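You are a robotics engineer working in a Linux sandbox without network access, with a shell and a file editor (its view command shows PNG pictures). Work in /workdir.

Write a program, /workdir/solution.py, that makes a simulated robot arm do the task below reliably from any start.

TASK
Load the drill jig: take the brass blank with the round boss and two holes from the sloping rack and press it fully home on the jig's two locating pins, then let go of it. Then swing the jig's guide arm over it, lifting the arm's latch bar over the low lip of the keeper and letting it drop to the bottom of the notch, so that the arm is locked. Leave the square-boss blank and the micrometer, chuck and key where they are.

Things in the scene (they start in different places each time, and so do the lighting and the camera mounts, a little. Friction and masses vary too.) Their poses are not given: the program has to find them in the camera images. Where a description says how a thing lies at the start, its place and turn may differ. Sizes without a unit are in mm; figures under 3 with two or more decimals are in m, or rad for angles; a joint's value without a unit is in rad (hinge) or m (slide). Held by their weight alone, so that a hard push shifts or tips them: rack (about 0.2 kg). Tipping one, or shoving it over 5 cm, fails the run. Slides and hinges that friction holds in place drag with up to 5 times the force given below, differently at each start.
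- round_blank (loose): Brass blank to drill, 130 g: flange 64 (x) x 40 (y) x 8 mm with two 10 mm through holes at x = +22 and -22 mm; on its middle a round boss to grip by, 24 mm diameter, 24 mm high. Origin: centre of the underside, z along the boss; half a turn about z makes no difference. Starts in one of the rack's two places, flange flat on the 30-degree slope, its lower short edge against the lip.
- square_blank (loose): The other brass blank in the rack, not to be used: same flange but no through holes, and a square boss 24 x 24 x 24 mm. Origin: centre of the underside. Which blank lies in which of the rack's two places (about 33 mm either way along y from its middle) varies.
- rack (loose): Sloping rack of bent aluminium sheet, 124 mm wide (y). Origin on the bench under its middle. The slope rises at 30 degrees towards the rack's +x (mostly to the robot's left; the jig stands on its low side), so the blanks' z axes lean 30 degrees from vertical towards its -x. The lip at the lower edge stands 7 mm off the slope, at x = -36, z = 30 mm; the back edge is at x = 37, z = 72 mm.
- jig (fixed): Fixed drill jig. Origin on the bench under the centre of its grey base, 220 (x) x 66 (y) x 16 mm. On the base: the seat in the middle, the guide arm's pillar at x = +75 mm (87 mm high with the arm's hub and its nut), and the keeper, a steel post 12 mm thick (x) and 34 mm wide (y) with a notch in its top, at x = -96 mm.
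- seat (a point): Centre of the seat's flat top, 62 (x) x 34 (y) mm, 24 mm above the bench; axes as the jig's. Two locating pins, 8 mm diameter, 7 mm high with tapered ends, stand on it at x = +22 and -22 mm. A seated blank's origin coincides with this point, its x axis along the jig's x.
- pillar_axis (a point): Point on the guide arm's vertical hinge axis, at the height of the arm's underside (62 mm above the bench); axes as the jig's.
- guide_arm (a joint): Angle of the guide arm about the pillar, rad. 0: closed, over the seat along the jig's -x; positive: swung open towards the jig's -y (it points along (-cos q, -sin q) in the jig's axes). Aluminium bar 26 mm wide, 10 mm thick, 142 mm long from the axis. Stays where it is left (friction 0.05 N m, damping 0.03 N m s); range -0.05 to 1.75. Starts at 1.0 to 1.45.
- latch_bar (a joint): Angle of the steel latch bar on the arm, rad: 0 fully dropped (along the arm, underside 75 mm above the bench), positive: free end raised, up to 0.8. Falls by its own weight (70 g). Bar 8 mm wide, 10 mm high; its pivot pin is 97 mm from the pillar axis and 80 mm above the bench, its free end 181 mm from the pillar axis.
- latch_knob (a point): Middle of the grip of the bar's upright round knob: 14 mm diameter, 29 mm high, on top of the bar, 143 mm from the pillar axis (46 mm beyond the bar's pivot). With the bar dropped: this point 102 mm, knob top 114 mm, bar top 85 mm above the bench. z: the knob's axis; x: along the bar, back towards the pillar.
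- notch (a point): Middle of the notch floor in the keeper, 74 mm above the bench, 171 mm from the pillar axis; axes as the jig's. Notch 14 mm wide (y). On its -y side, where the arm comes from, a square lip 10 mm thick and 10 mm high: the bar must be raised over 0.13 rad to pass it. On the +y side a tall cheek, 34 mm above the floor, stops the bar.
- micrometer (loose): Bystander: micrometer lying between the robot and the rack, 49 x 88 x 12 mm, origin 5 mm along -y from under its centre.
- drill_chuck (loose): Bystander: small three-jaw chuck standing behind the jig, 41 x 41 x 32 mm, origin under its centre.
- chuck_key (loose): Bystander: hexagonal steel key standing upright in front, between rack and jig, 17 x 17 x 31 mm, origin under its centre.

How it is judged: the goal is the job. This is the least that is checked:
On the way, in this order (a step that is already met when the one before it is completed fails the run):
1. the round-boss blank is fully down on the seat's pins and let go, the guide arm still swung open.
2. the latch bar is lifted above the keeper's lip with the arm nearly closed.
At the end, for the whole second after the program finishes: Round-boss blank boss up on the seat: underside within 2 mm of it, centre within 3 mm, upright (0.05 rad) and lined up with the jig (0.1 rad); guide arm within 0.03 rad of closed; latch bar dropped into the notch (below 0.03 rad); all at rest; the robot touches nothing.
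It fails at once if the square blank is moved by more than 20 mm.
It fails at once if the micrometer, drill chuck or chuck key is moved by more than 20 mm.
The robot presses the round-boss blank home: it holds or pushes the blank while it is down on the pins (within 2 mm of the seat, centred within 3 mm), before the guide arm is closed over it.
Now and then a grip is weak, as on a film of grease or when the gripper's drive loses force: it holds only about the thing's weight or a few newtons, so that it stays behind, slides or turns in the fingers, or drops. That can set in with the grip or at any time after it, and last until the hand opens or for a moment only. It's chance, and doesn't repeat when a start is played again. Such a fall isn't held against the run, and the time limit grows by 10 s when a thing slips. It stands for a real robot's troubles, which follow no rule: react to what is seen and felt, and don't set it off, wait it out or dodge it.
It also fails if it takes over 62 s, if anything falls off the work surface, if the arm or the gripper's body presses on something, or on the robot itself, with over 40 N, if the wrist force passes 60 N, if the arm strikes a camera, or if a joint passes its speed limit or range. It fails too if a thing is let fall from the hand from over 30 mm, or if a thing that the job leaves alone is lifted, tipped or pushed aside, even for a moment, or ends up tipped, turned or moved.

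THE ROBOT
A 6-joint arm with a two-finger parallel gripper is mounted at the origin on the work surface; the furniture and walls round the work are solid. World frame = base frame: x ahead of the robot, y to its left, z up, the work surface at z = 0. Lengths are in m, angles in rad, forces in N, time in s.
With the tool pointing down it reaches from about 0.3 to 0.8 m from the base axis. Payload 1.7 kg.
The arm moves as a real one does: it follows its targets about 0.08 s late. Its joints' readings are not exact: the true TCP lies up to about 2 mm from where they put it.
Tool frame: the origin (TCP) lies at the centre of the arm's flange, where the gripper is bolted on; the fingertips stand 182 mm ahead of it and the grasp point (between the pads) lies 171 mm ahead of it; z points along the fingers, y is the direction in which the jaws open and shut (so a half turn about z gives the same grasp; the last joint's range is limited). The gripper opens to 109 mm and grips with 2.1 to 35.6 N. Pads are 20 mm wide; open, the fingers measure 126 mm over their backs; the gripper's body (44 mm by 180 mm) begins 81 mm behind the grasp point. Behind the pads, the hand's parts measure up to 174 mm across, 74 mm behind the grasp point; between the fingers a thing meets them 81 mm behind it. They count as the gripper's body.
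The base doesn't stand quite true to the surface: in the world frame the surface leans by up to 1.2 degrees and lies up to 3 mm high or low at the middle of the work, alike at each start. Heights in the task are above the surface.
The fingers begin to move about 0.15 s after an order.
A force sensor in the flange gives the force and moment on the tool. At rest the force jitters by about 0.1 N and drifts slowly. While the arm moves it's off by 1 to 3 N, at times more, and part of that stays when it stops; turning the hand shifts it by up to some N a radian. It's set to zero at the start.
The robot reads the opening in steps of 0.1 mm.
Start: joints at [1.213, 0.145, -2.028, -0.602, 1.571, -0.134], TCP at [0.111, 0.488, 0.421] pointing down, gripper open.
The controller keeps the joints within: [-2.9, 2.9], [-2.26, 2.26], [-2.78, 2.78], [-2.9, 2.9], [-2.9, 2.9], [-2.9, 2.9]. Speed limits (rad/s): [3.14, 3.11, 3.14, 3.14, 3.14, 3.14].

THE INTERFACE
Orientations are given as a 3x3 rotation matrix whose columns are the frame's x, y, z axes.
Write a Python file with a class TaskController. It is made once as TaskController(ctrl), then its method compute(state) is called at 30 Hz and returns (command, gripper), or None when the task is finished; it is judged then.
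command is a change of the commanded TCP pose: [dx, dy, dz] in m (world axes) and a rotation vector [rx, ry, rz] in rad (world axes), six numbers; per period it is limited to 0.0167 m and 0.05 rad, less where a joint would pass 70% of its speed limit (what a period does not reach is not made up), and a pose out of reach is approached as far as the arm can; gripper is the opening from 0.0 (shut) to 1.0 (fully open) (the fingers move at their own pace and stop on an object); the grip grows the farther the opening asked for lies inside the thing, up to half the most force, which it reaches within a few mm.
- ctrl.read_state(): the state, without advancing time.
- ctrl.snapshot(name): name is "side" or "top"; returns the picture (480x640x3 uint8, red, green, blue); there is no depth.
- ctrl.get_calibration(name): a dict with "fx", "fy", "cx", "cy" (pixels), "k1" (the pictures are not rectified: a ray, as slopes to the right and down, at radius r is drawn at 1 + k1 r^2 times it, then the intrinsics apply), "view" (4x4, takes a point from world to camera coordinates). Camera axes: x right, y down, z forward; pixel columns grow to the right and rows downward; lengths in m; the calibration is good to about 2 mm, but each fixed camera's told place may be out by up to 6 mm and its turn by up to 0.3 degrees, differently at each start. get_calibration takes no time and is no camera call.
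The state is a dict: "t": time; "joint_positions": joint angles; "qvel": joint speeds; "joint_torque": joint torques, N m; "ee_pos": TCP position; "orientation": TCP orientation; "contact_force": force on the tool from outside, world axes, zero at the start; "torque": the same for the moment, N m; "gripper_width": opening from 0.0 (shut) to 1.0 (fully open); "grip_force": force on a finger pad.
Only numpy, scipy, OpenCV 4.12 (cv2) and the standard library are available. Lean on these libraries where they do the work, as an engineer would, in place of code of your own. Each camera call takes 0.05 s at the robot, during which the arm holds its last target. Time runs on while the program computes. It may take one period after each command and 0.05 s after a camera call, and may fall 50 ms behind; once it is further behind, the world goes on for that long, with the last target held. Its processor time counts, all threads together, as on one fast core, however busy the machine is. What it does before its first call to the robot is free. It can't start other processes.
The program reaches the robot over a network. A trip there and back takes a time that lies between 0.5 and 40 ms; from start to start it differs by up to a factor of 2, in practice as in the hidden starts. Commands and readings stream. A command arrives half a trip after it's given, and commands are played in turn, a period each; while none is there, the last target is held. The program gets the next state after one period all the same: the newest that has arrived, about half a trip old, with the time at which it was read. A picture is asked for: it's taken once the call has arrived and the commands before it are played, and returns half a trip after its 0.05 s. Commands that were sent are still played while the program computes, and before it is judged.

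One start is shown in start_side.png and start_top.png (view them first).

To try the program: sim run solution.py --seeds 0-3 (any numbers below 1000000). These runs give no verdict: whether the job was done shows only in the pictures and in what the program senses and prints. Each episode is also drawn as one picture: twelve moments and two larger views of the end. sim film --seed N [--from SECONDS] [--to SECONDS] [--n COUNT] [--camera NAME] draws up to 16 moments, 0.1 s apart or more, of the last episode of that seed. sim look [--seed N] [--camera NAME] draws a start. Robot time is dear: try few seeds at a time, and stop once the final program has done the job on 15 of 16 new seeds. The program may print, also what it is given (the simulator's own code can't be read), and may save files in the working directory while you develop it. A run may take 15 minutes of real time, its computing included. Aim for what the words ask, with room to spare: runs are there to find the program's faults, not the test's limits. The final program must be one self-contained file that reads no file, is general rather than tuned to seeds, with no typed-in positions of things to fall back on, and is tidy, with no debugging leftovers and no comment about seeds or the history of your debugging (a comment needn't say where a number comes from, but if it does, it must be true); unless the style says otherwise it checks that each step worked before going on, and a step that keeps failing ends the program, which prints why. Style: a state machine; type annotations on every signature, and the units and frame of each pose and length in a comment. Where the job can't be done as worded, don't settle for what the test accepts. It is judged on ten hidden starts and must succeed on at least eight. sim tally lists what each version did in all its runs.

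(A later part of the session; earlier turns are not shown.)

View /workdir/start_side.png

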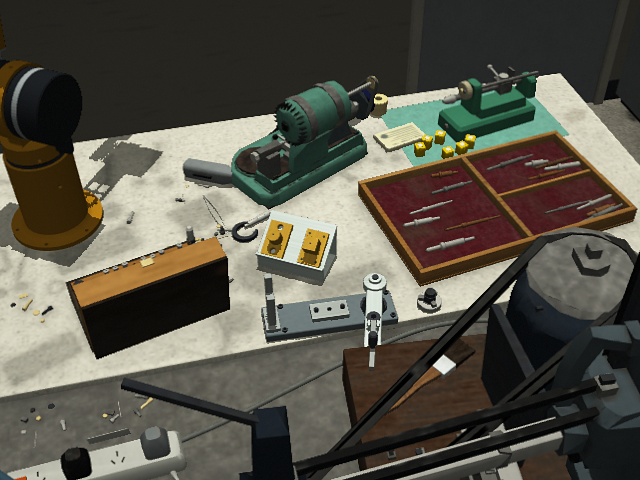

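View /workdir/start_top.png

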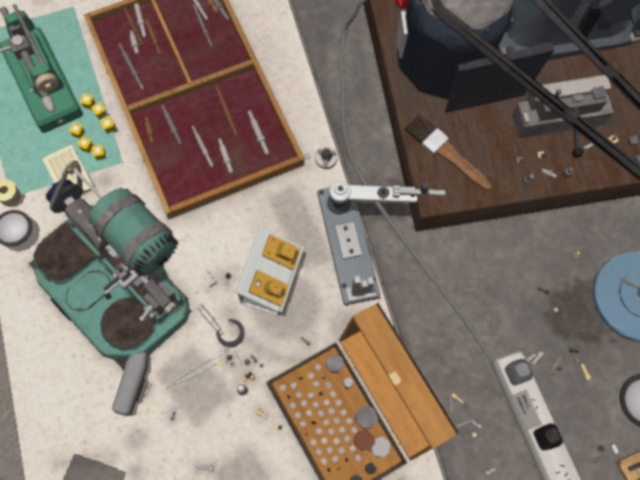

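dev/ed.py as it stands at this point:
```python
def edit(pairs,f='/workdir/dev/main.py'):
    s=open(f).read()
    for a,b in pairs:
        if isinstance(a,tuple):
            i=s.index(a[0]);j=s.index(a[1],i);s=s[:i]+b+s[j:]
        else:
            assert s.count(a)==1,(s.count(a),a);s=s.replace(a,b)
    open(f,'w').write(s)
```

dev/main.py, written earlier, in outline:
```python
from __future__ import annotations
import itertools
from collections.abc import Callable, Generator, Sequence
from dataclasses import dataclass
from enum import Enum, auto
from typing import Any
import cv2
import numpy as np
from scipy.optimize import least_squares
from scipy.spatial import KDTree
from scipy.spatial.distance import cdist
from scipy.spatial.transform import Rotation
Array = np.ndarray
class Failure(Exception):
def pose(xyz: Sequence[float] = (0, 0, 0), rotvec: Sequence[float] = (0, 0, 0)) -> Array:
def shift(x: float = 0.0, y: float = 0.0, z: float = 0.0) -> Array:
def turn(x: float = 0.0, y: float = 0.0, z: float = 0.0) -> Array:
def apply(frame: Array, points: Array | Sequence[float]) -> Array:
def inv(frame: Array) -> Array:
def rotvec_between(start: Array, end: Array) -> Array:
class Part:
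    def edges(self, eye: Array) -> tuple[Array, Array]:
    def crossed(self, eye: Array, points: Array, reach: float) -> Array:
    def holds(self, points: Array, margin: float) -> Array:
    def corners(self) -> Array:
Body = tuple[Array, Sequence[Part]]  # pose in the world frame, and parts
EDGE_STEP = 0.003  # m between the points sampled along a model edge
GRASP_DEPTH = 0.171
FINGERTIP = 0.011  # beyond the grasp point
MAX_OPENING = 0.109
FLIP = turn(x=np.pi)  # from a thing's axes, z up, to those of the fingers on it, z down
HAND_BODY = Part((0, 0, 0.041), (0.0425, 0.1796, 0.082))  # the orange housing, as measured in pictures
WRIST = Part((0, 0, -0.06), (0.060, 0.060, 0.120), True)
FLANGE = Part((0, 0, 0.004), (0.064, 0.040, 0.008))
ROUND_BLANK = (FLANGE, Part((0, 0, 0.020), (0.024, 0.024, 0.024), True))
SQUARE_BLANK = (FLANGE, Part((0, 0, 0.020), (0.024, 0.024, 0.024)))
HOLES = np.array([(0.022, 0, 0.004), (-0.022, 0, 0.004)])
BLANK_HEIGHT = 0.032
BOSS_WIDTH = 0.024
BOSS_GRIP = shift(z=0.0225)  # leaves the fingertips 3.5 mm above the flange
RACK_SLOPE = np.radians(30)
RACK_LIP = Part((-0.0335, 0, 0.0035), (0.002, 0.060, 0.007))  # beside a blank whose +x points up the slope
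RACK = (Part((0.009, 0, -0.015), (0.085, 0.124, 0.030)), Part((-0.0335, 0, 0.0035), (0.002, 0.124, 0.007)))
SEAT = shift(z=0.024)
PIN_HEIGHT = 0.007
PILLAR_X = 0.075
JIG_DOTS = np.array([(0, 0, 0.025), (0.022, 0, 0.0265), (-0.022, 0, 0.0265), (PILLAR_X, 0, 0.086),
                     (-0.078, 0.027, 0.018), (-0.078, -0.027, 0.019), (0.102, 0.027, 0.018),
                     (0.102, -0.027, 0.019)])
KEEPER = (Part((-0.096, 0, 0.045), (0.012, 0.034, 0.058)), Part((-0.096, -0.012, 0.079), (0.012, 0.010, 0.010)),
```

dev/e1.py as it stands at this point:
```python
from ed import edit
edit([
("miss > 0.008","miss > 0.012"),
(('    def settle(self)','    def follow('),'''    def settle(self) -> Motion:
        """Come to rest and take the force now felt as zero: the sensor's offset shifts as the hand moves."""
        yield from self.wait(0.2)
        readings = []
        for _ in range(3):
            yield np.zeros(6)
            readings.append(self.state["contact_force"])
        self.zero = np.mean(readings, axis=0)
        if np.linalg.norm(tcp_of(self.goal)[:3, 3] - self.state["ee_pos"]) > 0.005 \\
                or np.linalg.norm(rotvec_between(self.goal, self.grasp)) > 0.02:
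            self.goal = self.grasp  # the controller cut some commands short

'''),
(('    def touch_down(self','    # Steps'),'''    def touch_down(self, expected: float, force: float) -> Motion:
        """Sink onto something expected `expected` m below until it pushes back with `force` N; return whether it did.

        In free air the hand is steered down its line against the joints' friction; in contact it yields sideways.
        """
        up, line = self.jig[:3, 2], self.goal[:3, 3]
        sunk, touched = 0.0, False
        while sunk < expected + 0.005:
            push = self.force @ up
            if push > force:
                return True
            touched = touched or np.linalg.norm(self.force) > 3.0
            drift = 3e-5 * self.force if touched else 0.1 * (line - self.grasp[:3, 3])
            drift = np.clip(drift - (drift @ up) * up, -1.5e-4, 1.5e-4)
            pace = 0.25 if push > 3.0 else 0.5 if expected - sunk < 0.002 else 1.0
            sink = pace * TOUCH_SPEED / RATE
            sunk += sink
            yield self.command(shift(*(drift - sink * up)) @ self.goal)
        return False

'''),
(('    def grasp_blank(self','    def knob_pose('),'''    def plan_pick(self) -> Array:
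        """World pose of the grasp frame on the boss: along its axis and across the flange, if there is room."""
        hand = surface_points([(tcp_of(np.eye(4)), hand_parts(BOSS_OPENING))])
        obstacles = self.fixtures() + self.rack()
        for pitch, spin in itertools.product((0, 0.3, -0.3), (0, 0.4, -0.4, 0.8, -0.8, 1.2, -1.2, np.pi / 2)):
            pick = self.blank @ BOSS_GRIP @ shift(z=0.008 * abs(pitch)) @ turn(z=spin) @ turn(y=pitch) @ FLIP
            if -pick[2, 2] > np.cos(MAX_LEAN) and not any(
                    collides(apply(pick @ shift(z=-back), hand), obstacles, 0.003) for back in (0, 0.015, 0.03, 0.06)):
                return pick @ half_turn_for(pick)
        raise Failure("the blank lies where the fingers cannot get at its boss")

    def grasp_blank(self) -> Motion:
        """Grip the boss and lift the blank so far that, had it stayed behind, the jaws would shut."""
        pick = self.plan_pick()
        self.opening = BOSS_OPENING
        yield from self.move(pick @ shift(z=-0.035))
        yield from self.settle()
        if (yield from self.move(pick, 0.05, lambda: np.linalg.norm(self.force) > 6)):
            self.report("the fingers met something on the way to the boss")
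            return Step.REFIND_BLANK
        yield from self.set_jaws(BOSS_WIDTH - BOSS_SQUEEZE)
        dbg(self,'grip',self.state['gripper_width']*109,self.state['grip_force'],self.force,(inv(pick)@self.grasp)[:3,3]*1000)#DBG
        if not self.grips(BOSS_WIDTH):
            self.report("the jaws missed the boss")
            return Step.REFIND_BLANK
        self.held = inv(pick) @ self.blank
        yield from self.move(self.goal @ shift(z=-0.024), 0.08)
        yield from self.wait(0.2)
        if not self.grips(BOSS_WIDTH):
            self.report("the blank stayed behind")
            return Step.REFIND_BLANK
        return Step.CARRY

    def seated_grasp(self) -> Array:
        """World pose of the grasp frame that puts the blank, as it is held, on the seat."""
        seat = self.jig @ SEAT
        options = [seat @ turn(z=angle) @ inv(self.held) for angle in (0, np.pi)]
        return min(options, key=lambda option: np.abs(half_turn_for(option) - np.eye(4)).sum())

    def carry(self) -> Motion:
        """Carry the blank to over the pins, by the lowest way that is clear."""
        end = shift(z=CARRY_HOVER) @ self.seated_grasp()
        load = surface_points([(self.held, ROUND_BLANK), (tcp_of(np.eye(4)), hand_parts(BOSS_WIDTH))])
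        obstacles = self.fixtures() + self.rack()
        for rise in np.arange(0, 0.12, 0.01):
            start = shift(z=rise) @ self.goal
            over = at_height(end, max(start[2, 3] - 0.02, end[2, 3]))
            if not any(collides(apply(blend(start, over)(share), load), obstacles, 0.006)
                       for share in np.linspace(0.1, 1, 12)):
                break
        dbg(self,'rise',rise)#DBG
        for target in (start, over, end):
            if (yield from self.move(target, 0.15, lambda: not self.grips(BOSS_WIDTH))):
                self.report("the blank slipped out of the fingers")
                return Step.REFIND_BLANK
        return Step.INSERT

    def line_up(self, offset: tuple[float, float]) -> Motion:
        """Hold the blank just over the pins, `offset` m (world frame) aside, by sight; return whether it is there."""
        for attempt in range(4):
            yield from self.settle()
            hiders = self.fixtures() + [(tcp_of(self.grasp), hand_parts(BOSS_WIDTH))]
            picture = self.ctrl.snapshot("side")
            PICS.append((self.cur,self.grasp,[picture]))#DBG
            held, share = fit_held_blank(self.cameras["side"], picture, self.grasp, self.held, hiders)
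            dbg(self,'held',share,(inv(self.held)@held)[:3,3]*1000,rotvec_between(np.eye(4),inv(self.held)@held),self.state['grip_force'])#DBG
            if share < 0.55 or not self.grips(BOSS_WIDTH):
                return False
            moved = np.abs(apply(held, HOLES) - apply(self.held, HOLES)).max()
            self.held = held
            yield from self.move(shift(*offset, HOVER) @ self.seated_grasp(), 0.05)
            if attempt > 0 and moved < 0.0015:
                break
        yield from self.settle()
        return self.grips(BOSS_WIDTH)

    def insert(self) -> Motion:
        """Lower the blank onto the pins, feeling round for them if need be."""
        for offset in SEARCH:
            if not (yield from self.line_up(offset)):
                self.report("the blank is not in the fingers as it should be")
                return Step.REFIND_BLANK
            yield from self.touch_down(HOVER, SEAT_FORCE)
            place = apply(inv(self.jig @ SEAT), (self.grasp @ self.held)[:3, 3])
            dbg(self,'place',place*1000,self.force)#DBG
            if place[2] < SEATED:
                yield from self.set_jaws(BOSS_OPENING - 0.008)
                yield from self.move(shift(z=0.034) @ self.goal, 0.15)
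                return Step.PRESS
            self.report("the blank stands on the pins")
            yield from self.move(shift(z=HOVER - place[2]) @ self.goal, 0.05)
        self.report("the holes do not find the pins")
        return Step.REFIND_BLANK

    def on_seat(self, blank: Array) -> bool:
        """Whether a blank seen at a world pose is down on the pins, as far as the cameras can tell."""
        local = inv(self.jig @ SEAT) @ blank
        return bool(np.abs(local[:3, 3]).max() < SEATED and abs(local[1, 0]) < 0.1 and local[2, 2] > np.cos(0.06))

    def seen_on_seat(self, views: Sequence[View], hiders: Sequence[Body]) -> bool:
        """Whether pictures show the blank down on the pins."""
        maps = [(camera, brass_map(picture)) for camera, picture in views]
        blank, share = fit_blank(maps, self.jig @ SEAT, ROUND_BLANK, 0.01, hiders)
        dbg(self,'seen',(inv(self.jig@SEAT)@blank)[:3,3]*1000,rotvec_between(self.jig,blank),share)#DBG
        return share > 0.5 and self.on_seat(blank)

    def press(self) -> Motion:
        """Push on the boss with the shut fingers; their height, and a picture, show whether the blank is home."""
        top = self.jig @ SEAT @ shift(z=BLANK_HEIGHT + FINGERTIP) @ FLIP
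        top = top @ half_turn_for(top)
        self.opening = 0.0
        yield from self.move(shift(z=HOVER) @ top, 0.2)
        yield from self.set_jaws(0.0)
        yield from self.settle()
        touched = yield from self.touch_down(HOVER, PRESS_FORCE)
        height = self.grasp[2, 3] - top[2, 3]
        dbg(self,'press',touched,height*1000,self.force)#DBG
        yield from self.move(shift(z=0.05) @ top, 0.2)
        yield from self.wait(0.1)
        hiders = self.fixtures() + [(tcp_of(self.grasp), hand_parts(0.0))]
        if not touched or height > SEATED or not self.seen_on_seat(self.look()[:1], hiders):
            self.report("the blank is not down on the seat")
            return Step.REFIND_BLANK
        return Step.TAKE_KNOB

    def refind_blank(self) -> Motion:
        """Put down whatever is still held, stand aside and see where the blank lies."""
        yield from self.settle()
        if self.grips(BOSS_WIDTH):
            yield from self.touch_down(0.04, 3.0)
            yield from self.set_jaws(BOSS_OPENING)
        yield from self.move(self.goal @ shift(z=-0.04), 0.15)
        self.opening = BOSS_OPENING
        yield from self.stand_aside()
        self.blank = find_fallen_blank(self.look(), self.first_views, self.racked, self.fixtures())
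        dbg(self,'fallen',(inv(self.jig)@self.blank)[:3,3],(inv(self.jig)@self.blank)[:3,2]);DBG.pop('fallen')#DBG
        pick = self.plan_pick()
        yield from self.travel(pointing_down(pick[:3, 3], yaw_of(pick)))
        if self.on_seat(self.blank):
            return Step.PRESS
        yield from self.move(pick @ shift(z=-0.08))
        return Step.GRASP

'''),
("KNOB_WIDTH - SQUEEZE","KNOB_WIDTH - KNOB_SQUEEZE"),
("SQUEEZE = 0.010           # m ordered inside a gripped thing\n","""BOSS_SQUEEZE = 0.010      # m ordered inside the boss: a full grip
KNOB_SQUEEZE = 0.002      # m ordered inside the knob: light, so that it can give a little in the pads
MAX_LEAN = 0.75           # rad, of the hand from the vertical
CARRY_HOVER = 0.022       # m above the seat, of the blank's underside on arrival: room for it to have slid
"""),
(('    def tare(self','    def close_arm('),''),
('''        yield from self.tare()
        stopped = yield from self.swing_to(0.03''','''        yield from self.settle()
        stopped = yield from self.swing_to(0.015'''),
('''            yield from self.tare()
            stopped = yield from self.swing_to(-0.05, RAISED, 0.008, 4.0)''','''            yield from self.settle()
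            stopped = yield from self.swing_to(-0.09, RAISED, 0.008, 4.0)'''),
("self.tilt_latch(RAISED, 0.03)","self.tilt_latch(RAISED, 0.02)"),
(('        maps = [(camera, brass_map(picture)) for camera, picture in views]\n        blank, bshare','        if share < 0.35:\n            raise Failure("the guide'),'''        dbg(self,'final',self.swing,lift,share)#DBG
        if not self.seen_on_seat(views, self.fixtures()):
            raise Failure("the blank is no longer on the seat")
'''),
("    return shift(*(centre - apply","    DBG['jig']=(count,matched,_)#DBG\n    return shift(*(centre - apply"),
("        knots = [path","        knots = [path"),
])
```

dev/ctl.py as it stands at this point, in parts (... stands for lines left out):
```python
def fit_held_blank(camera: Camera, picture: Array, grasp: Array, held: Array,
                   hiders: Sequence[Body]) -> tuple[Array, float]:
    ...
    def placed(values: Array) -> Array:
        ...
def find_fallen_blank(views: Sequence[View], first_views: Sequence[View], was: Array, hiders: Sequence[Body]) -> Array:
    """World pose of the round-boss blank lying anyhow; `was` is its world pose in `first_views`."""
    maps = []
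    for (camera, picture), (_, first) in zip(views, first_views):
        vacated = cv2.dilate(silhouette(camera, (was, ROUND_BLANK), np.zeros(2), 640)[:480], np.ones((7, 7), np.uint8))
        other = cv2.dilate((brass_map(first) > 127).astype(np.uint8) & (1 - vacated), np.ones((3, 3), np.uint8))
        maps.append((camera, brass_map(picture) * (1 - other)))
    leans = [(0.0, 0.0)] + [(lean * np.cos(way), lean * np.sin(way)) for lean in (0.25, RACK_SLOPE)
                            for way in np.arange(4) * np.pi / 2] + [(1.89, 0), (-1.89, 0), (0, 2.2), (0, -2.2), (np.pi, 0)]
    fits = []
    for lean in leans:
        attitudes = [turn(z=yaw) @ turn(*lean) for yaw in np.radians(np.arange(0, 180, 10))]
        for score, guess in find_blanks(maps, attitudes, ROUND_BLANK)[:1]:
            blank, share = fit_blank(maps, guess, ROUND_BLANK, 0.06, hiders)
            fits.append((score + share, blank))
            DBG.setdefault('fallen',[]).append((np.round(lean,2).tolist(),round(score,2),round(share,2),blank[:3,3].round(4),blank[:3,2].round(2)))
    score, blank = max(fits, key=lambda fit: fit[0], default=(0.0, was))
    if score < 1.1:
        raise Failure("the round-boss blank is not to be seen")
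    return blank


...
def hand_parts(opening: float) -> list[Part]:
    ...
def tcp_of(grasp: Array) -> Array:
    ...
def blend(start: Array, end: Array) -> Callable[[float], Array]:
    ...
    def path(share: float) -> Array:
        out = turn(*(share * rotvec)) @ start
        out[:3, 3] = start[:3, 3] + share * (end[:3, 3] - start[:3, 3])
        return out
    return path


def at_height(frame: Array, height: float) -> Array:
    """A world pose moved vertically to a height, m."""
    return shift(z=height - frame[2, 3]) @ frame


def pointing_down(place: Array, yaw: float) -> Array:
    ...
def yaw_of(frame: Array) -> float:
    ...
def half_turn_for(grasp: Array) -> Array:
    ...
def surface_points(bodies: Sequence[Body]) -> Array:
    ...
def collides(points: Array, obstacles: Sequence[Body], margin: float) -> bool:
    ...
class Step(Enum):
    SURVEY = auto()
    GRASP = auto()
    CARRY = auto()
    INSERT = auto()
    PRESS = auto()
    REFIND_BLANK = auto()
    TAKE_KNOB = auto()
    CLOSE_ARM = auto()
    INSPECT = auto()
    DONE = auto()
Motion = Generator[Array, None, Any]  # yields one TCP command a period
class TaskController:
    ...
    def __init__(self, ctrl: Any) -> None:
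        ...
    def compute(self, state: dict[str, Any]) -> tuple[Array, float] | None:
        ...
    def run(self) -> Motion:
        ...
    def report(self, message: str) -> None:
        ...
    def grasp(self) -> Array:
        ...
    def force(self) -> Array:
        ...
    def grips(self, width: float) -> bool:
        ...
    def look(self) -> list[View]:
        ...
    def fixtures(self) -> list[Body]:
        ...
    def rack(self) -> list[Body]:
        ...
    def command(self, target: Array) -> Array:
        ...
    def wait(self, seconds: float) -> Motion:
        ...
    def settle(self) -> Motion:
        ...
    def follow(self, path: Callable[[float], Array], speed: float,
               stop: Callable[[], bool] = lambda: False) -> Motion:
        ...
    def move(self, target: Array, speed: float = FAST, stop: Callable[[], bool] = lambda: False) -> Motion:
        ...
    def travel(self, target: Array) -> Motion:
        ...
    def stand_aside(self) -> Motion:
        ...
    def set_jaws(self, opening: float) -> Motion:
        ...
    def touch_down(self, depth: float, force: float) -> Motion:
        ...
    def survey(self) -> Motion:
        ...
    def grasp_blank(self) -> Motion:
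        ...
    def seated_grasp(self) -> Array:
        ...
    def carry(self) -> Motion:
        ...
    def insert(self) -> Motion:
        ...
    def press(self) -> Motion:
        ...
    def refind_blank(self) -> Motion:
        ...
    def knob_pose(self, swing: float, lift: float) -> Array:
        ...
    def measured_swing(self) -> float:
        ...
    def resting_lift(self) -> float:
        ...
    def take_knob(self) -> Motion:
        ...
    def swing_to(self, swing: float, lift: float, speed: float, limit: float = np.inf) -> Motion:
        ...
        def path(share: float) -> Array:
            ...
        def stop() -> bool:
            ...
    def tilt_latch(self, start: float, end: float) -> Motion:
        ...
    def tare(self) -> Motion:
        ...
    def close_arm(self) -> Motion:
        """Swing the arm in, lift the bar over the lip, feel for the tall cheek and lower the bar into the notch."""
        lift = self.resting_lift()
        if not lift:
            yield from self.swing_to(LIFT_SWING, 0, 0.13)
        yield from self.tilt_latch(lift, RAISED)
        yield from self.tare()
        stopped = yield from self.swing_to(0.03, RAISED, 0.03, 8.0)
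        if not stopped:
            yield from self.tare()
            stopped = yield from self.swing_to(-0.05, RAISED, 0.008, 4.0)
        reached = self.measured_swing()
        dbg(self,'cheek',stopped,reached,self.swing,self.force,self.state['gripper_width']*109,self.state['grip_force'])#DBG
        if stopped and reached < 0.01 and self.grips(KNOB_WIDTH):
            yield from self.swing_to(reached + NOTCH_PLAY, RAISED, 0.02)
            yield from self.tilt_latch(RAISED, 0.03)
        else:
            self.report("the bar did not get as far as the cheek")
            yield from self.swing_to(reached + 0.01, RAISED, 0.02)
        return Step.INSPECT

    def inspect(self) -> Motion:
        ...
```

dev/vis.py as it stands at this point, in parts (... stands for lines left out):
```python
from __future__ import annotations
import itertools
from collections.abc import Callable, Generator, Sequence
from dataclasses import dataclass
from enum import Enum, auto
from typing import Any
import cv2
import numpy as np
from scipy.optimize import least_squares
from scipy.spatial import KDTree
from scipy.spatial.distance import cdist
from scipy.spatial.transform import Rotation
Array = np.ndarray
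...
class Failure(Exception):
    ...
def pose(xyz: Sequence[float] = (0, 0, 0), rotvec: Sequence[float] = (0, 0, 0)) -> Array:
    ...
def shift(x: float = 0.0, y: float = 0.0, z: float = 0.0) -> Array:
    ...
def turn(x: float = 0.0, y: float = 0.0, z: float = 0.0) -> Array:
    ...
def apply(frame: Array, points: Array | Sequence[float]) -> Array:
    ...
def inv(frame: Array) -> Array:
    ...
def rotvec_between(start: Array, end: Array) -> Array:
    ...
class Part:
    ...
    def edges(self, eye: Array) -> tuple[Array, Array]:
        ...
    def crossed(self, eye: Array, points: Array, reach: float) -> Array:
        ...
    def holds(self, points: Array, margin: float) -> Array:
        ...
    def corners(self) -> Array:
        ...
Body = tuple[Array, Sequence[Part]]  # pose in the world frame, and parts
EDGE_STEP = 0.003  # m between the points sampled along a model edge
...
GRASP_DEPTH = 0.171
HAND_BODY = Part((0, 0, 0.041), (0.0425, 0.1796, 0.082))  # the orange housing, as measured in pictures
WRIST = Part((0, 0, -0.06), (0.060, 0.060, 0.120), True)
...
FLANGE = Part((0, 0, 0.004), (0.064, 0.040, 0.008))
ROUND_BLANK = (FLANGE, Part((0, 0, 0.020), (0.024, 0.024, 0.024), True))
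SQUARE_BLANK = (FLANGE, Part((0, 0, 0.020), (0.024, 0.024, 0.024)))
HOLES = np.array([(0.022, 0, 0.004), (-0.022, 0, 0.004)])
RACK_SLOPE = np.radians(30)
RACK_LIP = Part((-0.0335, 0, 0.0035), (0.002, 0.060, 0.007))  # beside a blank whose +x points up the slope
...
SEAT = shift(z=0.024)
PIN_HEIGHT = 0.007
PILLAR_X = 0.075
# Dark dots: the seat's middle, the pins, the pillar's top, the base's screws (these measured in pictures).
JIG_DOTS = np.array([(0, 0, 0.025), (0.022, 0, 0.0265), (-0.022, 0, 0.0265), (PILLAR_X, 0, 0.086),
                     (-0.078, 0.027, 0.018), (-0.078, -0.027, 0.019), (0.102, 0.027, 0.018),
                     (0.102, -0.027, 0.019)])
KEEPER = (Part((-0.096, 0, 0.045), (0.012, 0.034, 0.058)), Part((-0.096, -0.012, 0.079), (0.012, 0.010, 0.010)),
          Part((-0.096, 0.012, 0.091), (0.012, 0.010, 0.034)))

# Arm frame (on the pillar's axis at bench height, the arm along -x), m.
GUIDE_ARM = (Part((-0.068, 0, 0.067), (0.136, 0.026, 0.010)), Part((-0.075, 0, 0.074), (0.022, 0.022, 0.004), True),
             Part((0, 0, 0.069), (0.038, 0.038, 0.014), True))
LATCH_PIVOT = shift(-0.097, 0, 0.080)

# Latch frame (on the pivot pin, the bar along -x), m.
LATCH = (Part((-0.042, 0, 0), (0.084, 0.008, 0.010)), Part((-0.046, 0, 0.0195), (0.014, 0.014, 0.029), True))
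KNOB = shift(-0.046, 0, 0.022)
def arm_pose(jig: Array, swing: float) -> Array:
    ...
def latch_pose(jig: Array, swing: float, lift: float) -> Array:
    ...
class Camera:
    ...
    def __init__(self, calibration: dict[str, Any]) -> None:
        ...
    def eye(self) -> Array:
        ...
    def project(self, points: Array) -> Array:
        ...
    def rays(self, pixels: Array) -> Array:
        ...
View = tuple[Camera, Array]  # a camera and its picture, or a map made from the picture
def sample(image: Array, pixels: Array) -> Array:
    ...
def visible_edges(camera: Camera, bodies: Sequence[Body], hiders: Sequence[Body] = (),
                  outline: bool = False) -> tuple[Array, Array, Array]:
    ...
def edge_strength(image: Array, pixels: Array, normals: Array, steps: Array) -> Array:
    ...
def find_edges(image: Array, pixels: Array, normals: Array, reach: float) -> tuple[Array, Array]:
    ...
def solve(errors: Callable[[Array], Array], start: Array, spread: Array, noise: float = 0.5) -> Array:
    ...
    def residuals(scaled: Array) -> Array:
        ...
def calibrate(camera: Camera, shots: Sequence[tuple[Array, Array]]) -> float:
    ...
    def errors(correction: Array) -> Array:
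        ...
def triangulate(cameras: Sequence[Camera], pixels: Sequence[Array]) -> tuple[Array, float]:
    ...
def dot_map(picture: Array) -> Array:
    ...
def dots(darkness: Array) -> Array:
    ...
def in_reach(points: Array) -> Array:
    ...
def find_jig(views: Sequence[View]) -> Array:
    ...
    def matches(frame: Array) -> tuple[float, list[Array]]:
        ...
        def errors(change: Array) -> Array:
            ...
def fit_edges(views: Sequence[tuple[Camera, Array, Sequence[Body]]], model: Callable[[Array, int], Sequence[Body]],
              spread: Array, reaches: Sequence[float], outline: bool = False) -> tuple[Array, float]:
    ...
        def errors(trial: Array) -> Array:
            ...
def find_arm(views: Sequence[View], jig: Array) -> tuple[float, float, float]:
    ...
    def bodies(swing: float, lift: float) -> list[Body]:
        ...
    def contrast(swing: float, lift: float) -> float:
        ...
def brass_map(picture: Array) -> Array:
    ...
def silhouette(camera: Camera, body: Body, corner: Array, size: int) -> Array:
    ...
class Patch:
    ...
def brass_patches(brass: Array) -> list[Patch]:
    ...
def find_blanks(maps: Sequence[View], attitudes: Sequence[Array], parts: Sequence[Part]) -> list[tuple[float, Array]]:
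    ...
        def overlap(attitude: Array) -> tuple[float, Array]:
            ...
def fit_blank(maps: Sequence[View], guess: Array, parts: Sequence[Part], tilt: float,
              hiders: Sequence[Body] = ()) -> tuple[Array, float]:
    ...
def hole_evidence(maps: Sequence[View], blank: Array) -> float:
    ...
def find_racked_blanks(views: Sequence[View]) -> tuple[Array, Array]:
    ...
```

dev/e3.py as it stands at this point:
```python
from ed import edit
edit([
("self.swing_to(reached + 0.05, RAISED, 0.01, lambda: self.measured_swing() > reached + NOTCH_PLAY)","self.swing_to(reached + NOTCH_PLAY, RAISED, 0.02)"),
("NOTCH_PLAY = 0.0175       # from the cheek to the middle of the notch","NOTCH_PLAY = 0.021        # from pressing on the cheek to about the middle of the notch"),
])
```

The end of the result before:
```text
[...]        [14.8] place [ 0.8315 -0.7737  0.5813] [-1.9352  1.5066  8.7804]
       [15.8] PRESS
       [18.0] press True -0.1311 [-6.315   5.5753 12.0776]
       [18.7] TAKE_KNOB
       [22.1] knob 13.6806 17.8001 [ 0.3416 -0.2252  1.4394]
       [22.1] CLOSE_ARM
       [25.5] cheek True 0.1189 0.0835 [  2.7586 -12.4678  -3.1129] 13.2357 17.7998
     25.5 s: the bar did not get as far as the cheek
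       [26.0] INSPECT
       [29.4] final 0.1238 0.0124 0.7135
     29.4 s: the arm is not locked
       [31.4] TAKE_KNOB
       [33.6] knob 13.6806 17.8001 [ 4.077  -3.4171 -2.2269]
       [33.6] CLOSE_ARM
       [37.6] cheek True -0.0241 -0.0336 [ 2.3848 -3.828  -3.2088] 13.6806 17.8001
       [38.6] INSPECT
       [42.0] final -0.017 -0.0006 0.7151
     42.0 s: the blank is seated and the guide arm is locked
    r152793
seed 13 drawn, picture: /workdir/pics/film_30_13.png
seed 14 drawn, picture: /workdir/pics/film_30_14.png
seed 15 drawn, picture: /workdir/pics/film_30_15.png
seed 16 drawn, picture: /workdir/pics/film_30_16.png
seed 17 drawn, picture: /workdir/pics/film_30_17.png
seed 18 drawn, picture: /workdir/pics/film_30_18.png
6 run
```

```bash
cd /workdir; sim film --seed 13 --from 10 --to 19.5 --n 12; sim tally
```

View /workdir/pics/film_30_16.png

```text
picture: /workdir/pics/part_0_13.png
version 1, dev/probe.py: 8 runs, on seeds 0-7; peak wrist force 0 N, highest fall 0 mm, largest shift of a thing to be left alone 0 mm
version 2, dev/probe2.py: 1 runs, on seeds 0; peak wrist force 2 N, highest fall 0 mm, largest shift of a thing to be left alone 0 mm
version 3, dev/main.py: 1 runs, on seeds 0; peak wrist force 24 N, highest fall 0 mm, largest shift of a thing to be left alone 0 mm
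version 4, dev/main.py: 6 runs, on seeds 1-6; peak wrist force 19 N, highest fall 0 mm, largest shift of a thing to be left alone 0 mm
version 5, dev/main.py: 8 runs, on seeds 3-4,7-12; peak wrist force 26 N, highest fall 0 mm, largest shift of a thing to be left alone 0 mm
version 6, dev/inj.py: 6 runs, on seeds 13-18; peak wrist force 21 N, highest fall 25 mm, largest shift of a thing to be left alone 7 mm
The program as it stands hasn't run.
```

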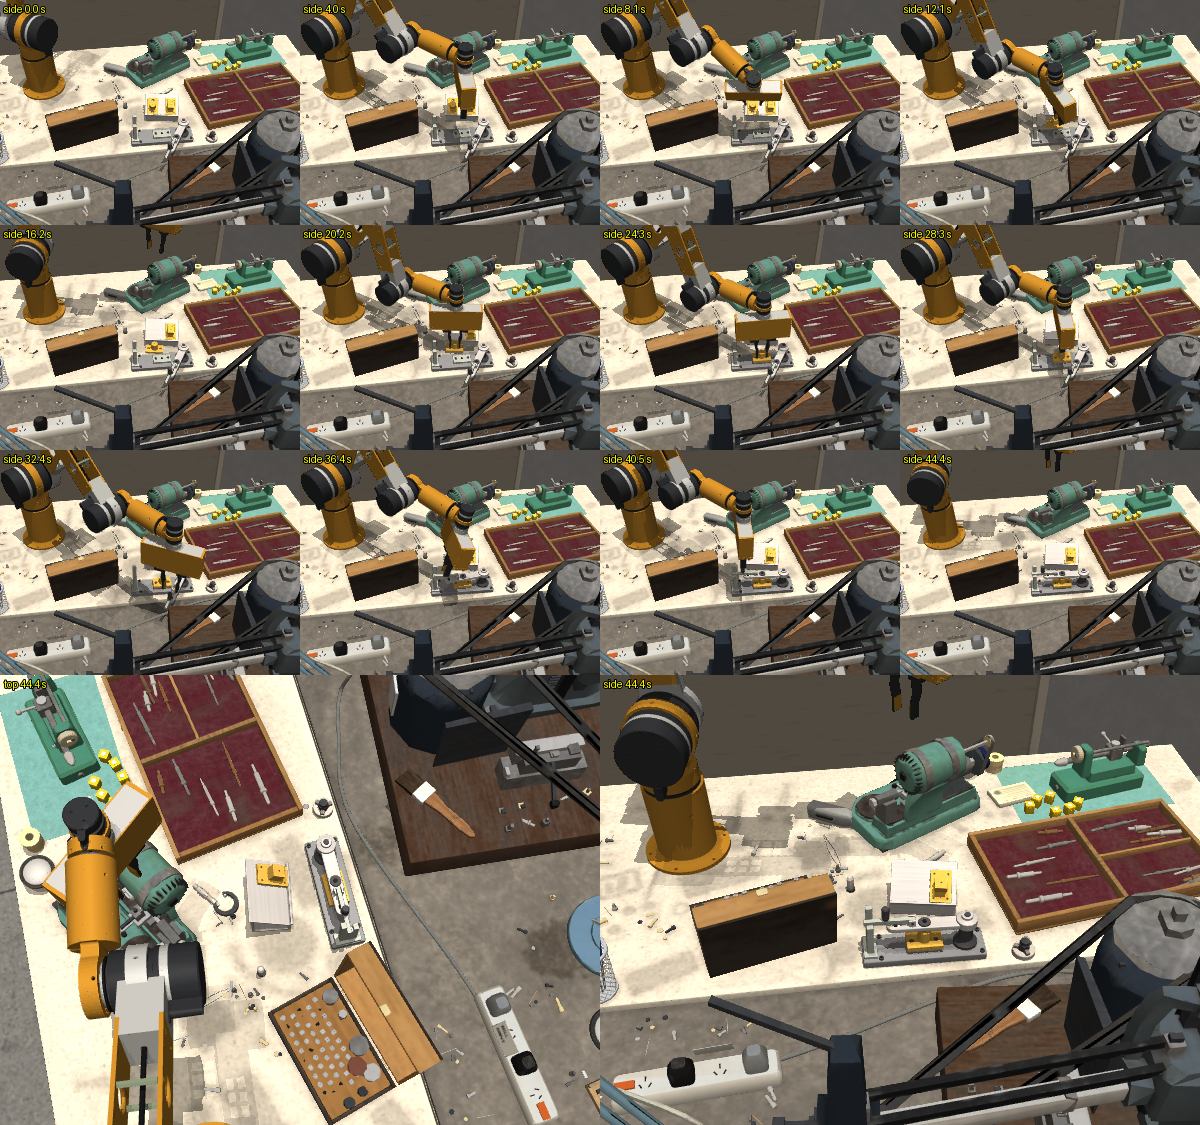

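```bash
cd /workdir; cat > dev/v3.py <<'E'
import pickle,sys,numpy as np,cv2
R=[]
for n in sys.argv[1:]:
    d=pickle.load(open(f'data/{n}.pkl','rb'));P=d['pics']
    sel=[P[0]]+[p for p in P if p[0]=='REFIND_BLANK'][:1]+[P[-1]]
    ims=[p[2][1][170:370,190:430,::-1] for p in sel]+[sel[1][2][0][170:370,200:440,::-1]]
    R.append(cv2.resize(np.hstack(ims),None,fx=2,fy=2,interpolation=cv2.INTER_CUBIC))
cv2.imwrite('pics/a.png',np.vstack(R))
E
python3 dev/v3.py r155472 r140275 r158382 r156640
```

View /workdir/pics/a.png

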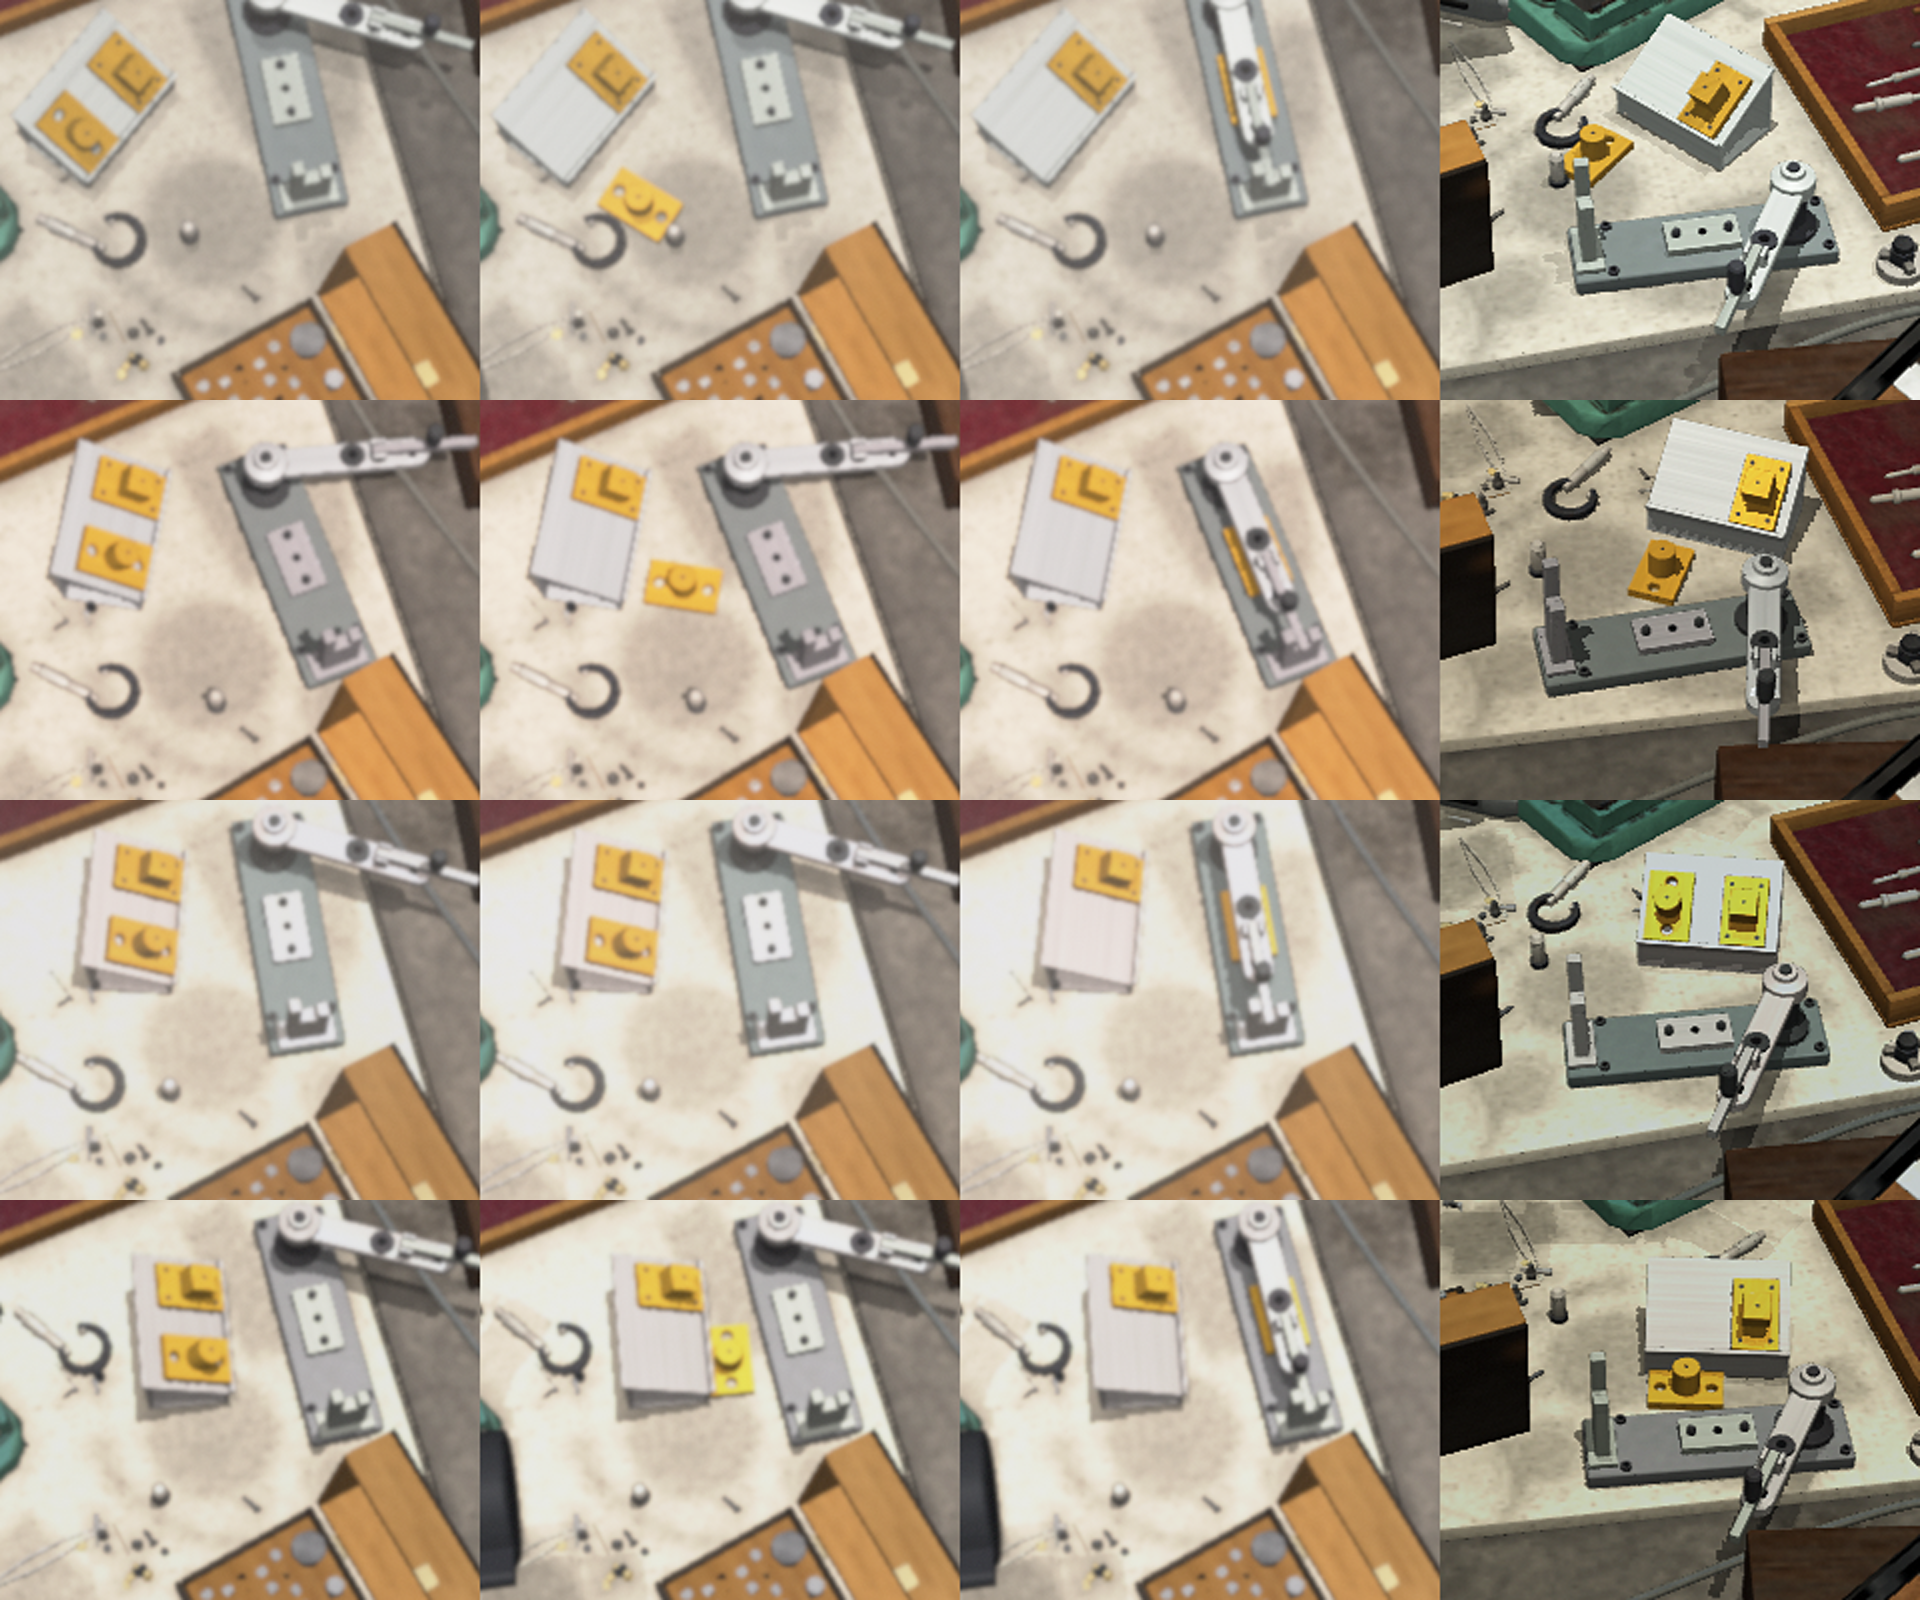

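```bash
cd /workdir; cat > dev/e4.py <<'E'
from ed import edit
edit([
(('        obstacles = self.fixtures() + self.rack()\n        for rise','        return Step.INSERT\n'),'''        obstacles = self.fixtures() + self.rack() + [(self.jig, [BYSTANDERS])]
        for rise, bow in itertools.product(np.arange(0, 0.12, 0.01), (0, -0.015, 0.015, -0.03)):
            start = shift(z=rise) @ self.goal
            over = at_height(end, max(start[2, 3] - 0.02, end[2, 3]))
            path = bowed(start, over, bow * self.jig[:3, 0])
            if not any(collides(apply(path(share), load), obstacles, 0.006) for share in np.linspace(0.1, 1, 12)):
                break
        dbg(self,'rise',rise,bow)#DBG
        for leg in (blend(self.goal, start), path, blend(over, end)):
            if (yield from self.follow(leg, 0.15, lambda: not self.grips(BOSS_WIDTH))):
                self.report("the blank slipped out of the fingers")
                return Step.REFIND_BLANK
'''),
('def at_height(','''def bowed(start: Array, end: Array, bow: Array) -> Callable[[float], Array]:
    """The path from one world pose to another whose middle is displaced by `bow` (m, world frame)."""
    straight = blend(start, end)
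    return lambda share: shift(*(bow * np.sin(np.pi * share))) @ straight(share)


def at_height('''),
("\n# Arm frame","BYSTANDERS = Part((0, 0, 0.016), (1.0, 1.0, 0.032))  # the layer over the bench in which the small tools stand\n\n# Arm frame"),
("self.racked, self.fixtures())","self.racked, self.fixtures() + self.rack())"),
('''        raise Failure("the round-boss blank is not to be seen")
    return blank''','''        raise Failure("the round-boss blank is not to be seen")
    return fit_blank(maps, blank, 0.1, hiders)[0]'''),
('''        if not lift:
            yield from self.swing_to(LIFT_SWING, 0, 0.13)
''','''        if not lift and (yield from self.swing_to(LIFT_SWING, 0, 0.13)):
            self.report("the knob slipped out of the fingers")
            return Step.INSPECT
'''),
("self.swing_to(reached + NOTCH_PLAY, RAISED","self.swing_to(min(reached + NOTCH_PLAY, 0.0), RAISED"),
('''            if share < 0.35:
                raise Failure(f"the hand''','''            if share < 0.25:
                raise Failure(f"the hand'''),
])
E
cd dev; python3 e4.py; cd ..
cat > dev/t5.py <<'E'
import sys;sys.path.insert(0,'dev')
import glob,time,main
from main import *
class C:
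    def __init__(s,d):s.d=d
    def get_calibration(s,n):return s.d['cal'][n]
for f in sorted(glob.glob('data/r*')):
    d=pickle.load(open(f,'rb'));c=TaskController(C(d));c.jig=d['jig'];c.racked=c.blank=d['racked'];c.square=d['square'];c.swing=1.0;c.state={'t':0,'gripper_width':24/109}
    o=[]
    for (n,cam),im in zip(c.cameras.items(),d['pics'][0][2]):
        cam.view=d['view'][n];m=cv2.erode(silhouette(cam,(c.square,SQUARE_BLANK),np.zeros(2),640)[:480],np.ones((7,7)))>0
        p=im[m].astype(float);o.append(np.percentile(p[:,2]/p[:,:2].mean(1),[50,85]).round(2))
    print(f,*o,(inv(c.jig)@c.racked)[:2,3],end='')
    pick=c.plan_pick();c.held=inv(pick)@c.blank;c.goal=pick@shift(z=-.024);t=time.time();next(c.carry());print('      %.2f'%(time.time()-t),end=' ')
E
python3 dev/t5.py
```

```text
data/r114647.pkl [0.39 0.56] [0.36 0.38] [-0.0014  0.1209]   [0.0] rise 0.0 0
      0.01 data/r122723.pkl [0.37 0.56] [0.32 0.35] [0.0784 0.1006]   [0.0] rise 0.0 -0.015
      0.02 data/r124515.pkl [0.33 0.46] [0.41 0.46] [-0.0283  0.1953]   [0.0] rise 0.0 0
      0.01 data/r126167.pkl [0.24 0.25] [0.41 0.48] [-0.0385  0.2026]   [0.0] rise 0.0 -0.015
      0.01 data/r127149.pkl [0.26 0.27] [0.35 0.39] [0.0273 0.1577]   [0.0] rise 0.0 -0.015
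      0.02 data/r128734.pkl [0.33 0.48] [0.34 0.36] [-0.0571  0.1804]   [0.0] rise 0.01 -0.03
      0.02 data/r135628.pkl [0.28 0.29] [0.35 0.37] [0.0215 0.115 ]   [0.0] rise 0.0 0
      0.01 data/r135640.pkl [0.3  0.31] [0.38 0.4 ] [0.0126 0.1234]   [0.0] rise 0.0 0
      0.01 data/r137420.pkl [0.26 0.27] [0.34 0.35] [0.0463 0.1062]   [0.0] rise 0.0 0
      0.01 data/r140275.pkl [0.28 0.29] [0.35 0.37] [0.0489 0.1508]   [0.0] rise 0.0 0
      0.01 data/r152482.pkl [0.28 0.3 ] [0.39 0.41] [0.0872 0.1017]   [0.0] rise 0.0 -0.015
      0.02 data/r152793.pkl [0.26 0.28] [0.34 0.37] [0.0406 0.1526]   [0.0] rise 0.0 0
      0.01 data/r153815.pkl [0.38 0.44] [0.37 0.4 ] [0.0023 0.1569]   [0.0] rise 0.0 -0.015
      0.02 data/r155472.pkl [0.29 0.3 ] [0.45 0.49] [-0.0087  0.1867]   [0.0] rise 0.0 -0.03
      0.02 data/r156640.pkl [0.27 0.28] [0.35 0.38] [-0.019   0.1175]   [0.0] rise 0.0 0
      0.01 data/r158382.pkl [0.32 0.34] [0.44 0.51] [-0.0058  0.1287]   [0.0] rise 0.0 0
      0.01 data/r160550.pkl [0.34 0.47] [0.36 0.39] [0.0186 0.1436]   [0.0] rise 0.0 0
      0.01 data/r163477.pkl [0.33 0.35] [0.38 0.41] [-0.072   0.1313]   [0.0] rise 0.0 -0.03
      0.02 data/r180072.pkl [0.28 0.29] [0.48 0.56] [0.1135 0.1198]   [0.0] rise 0.0 -0.015
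      0.02
```

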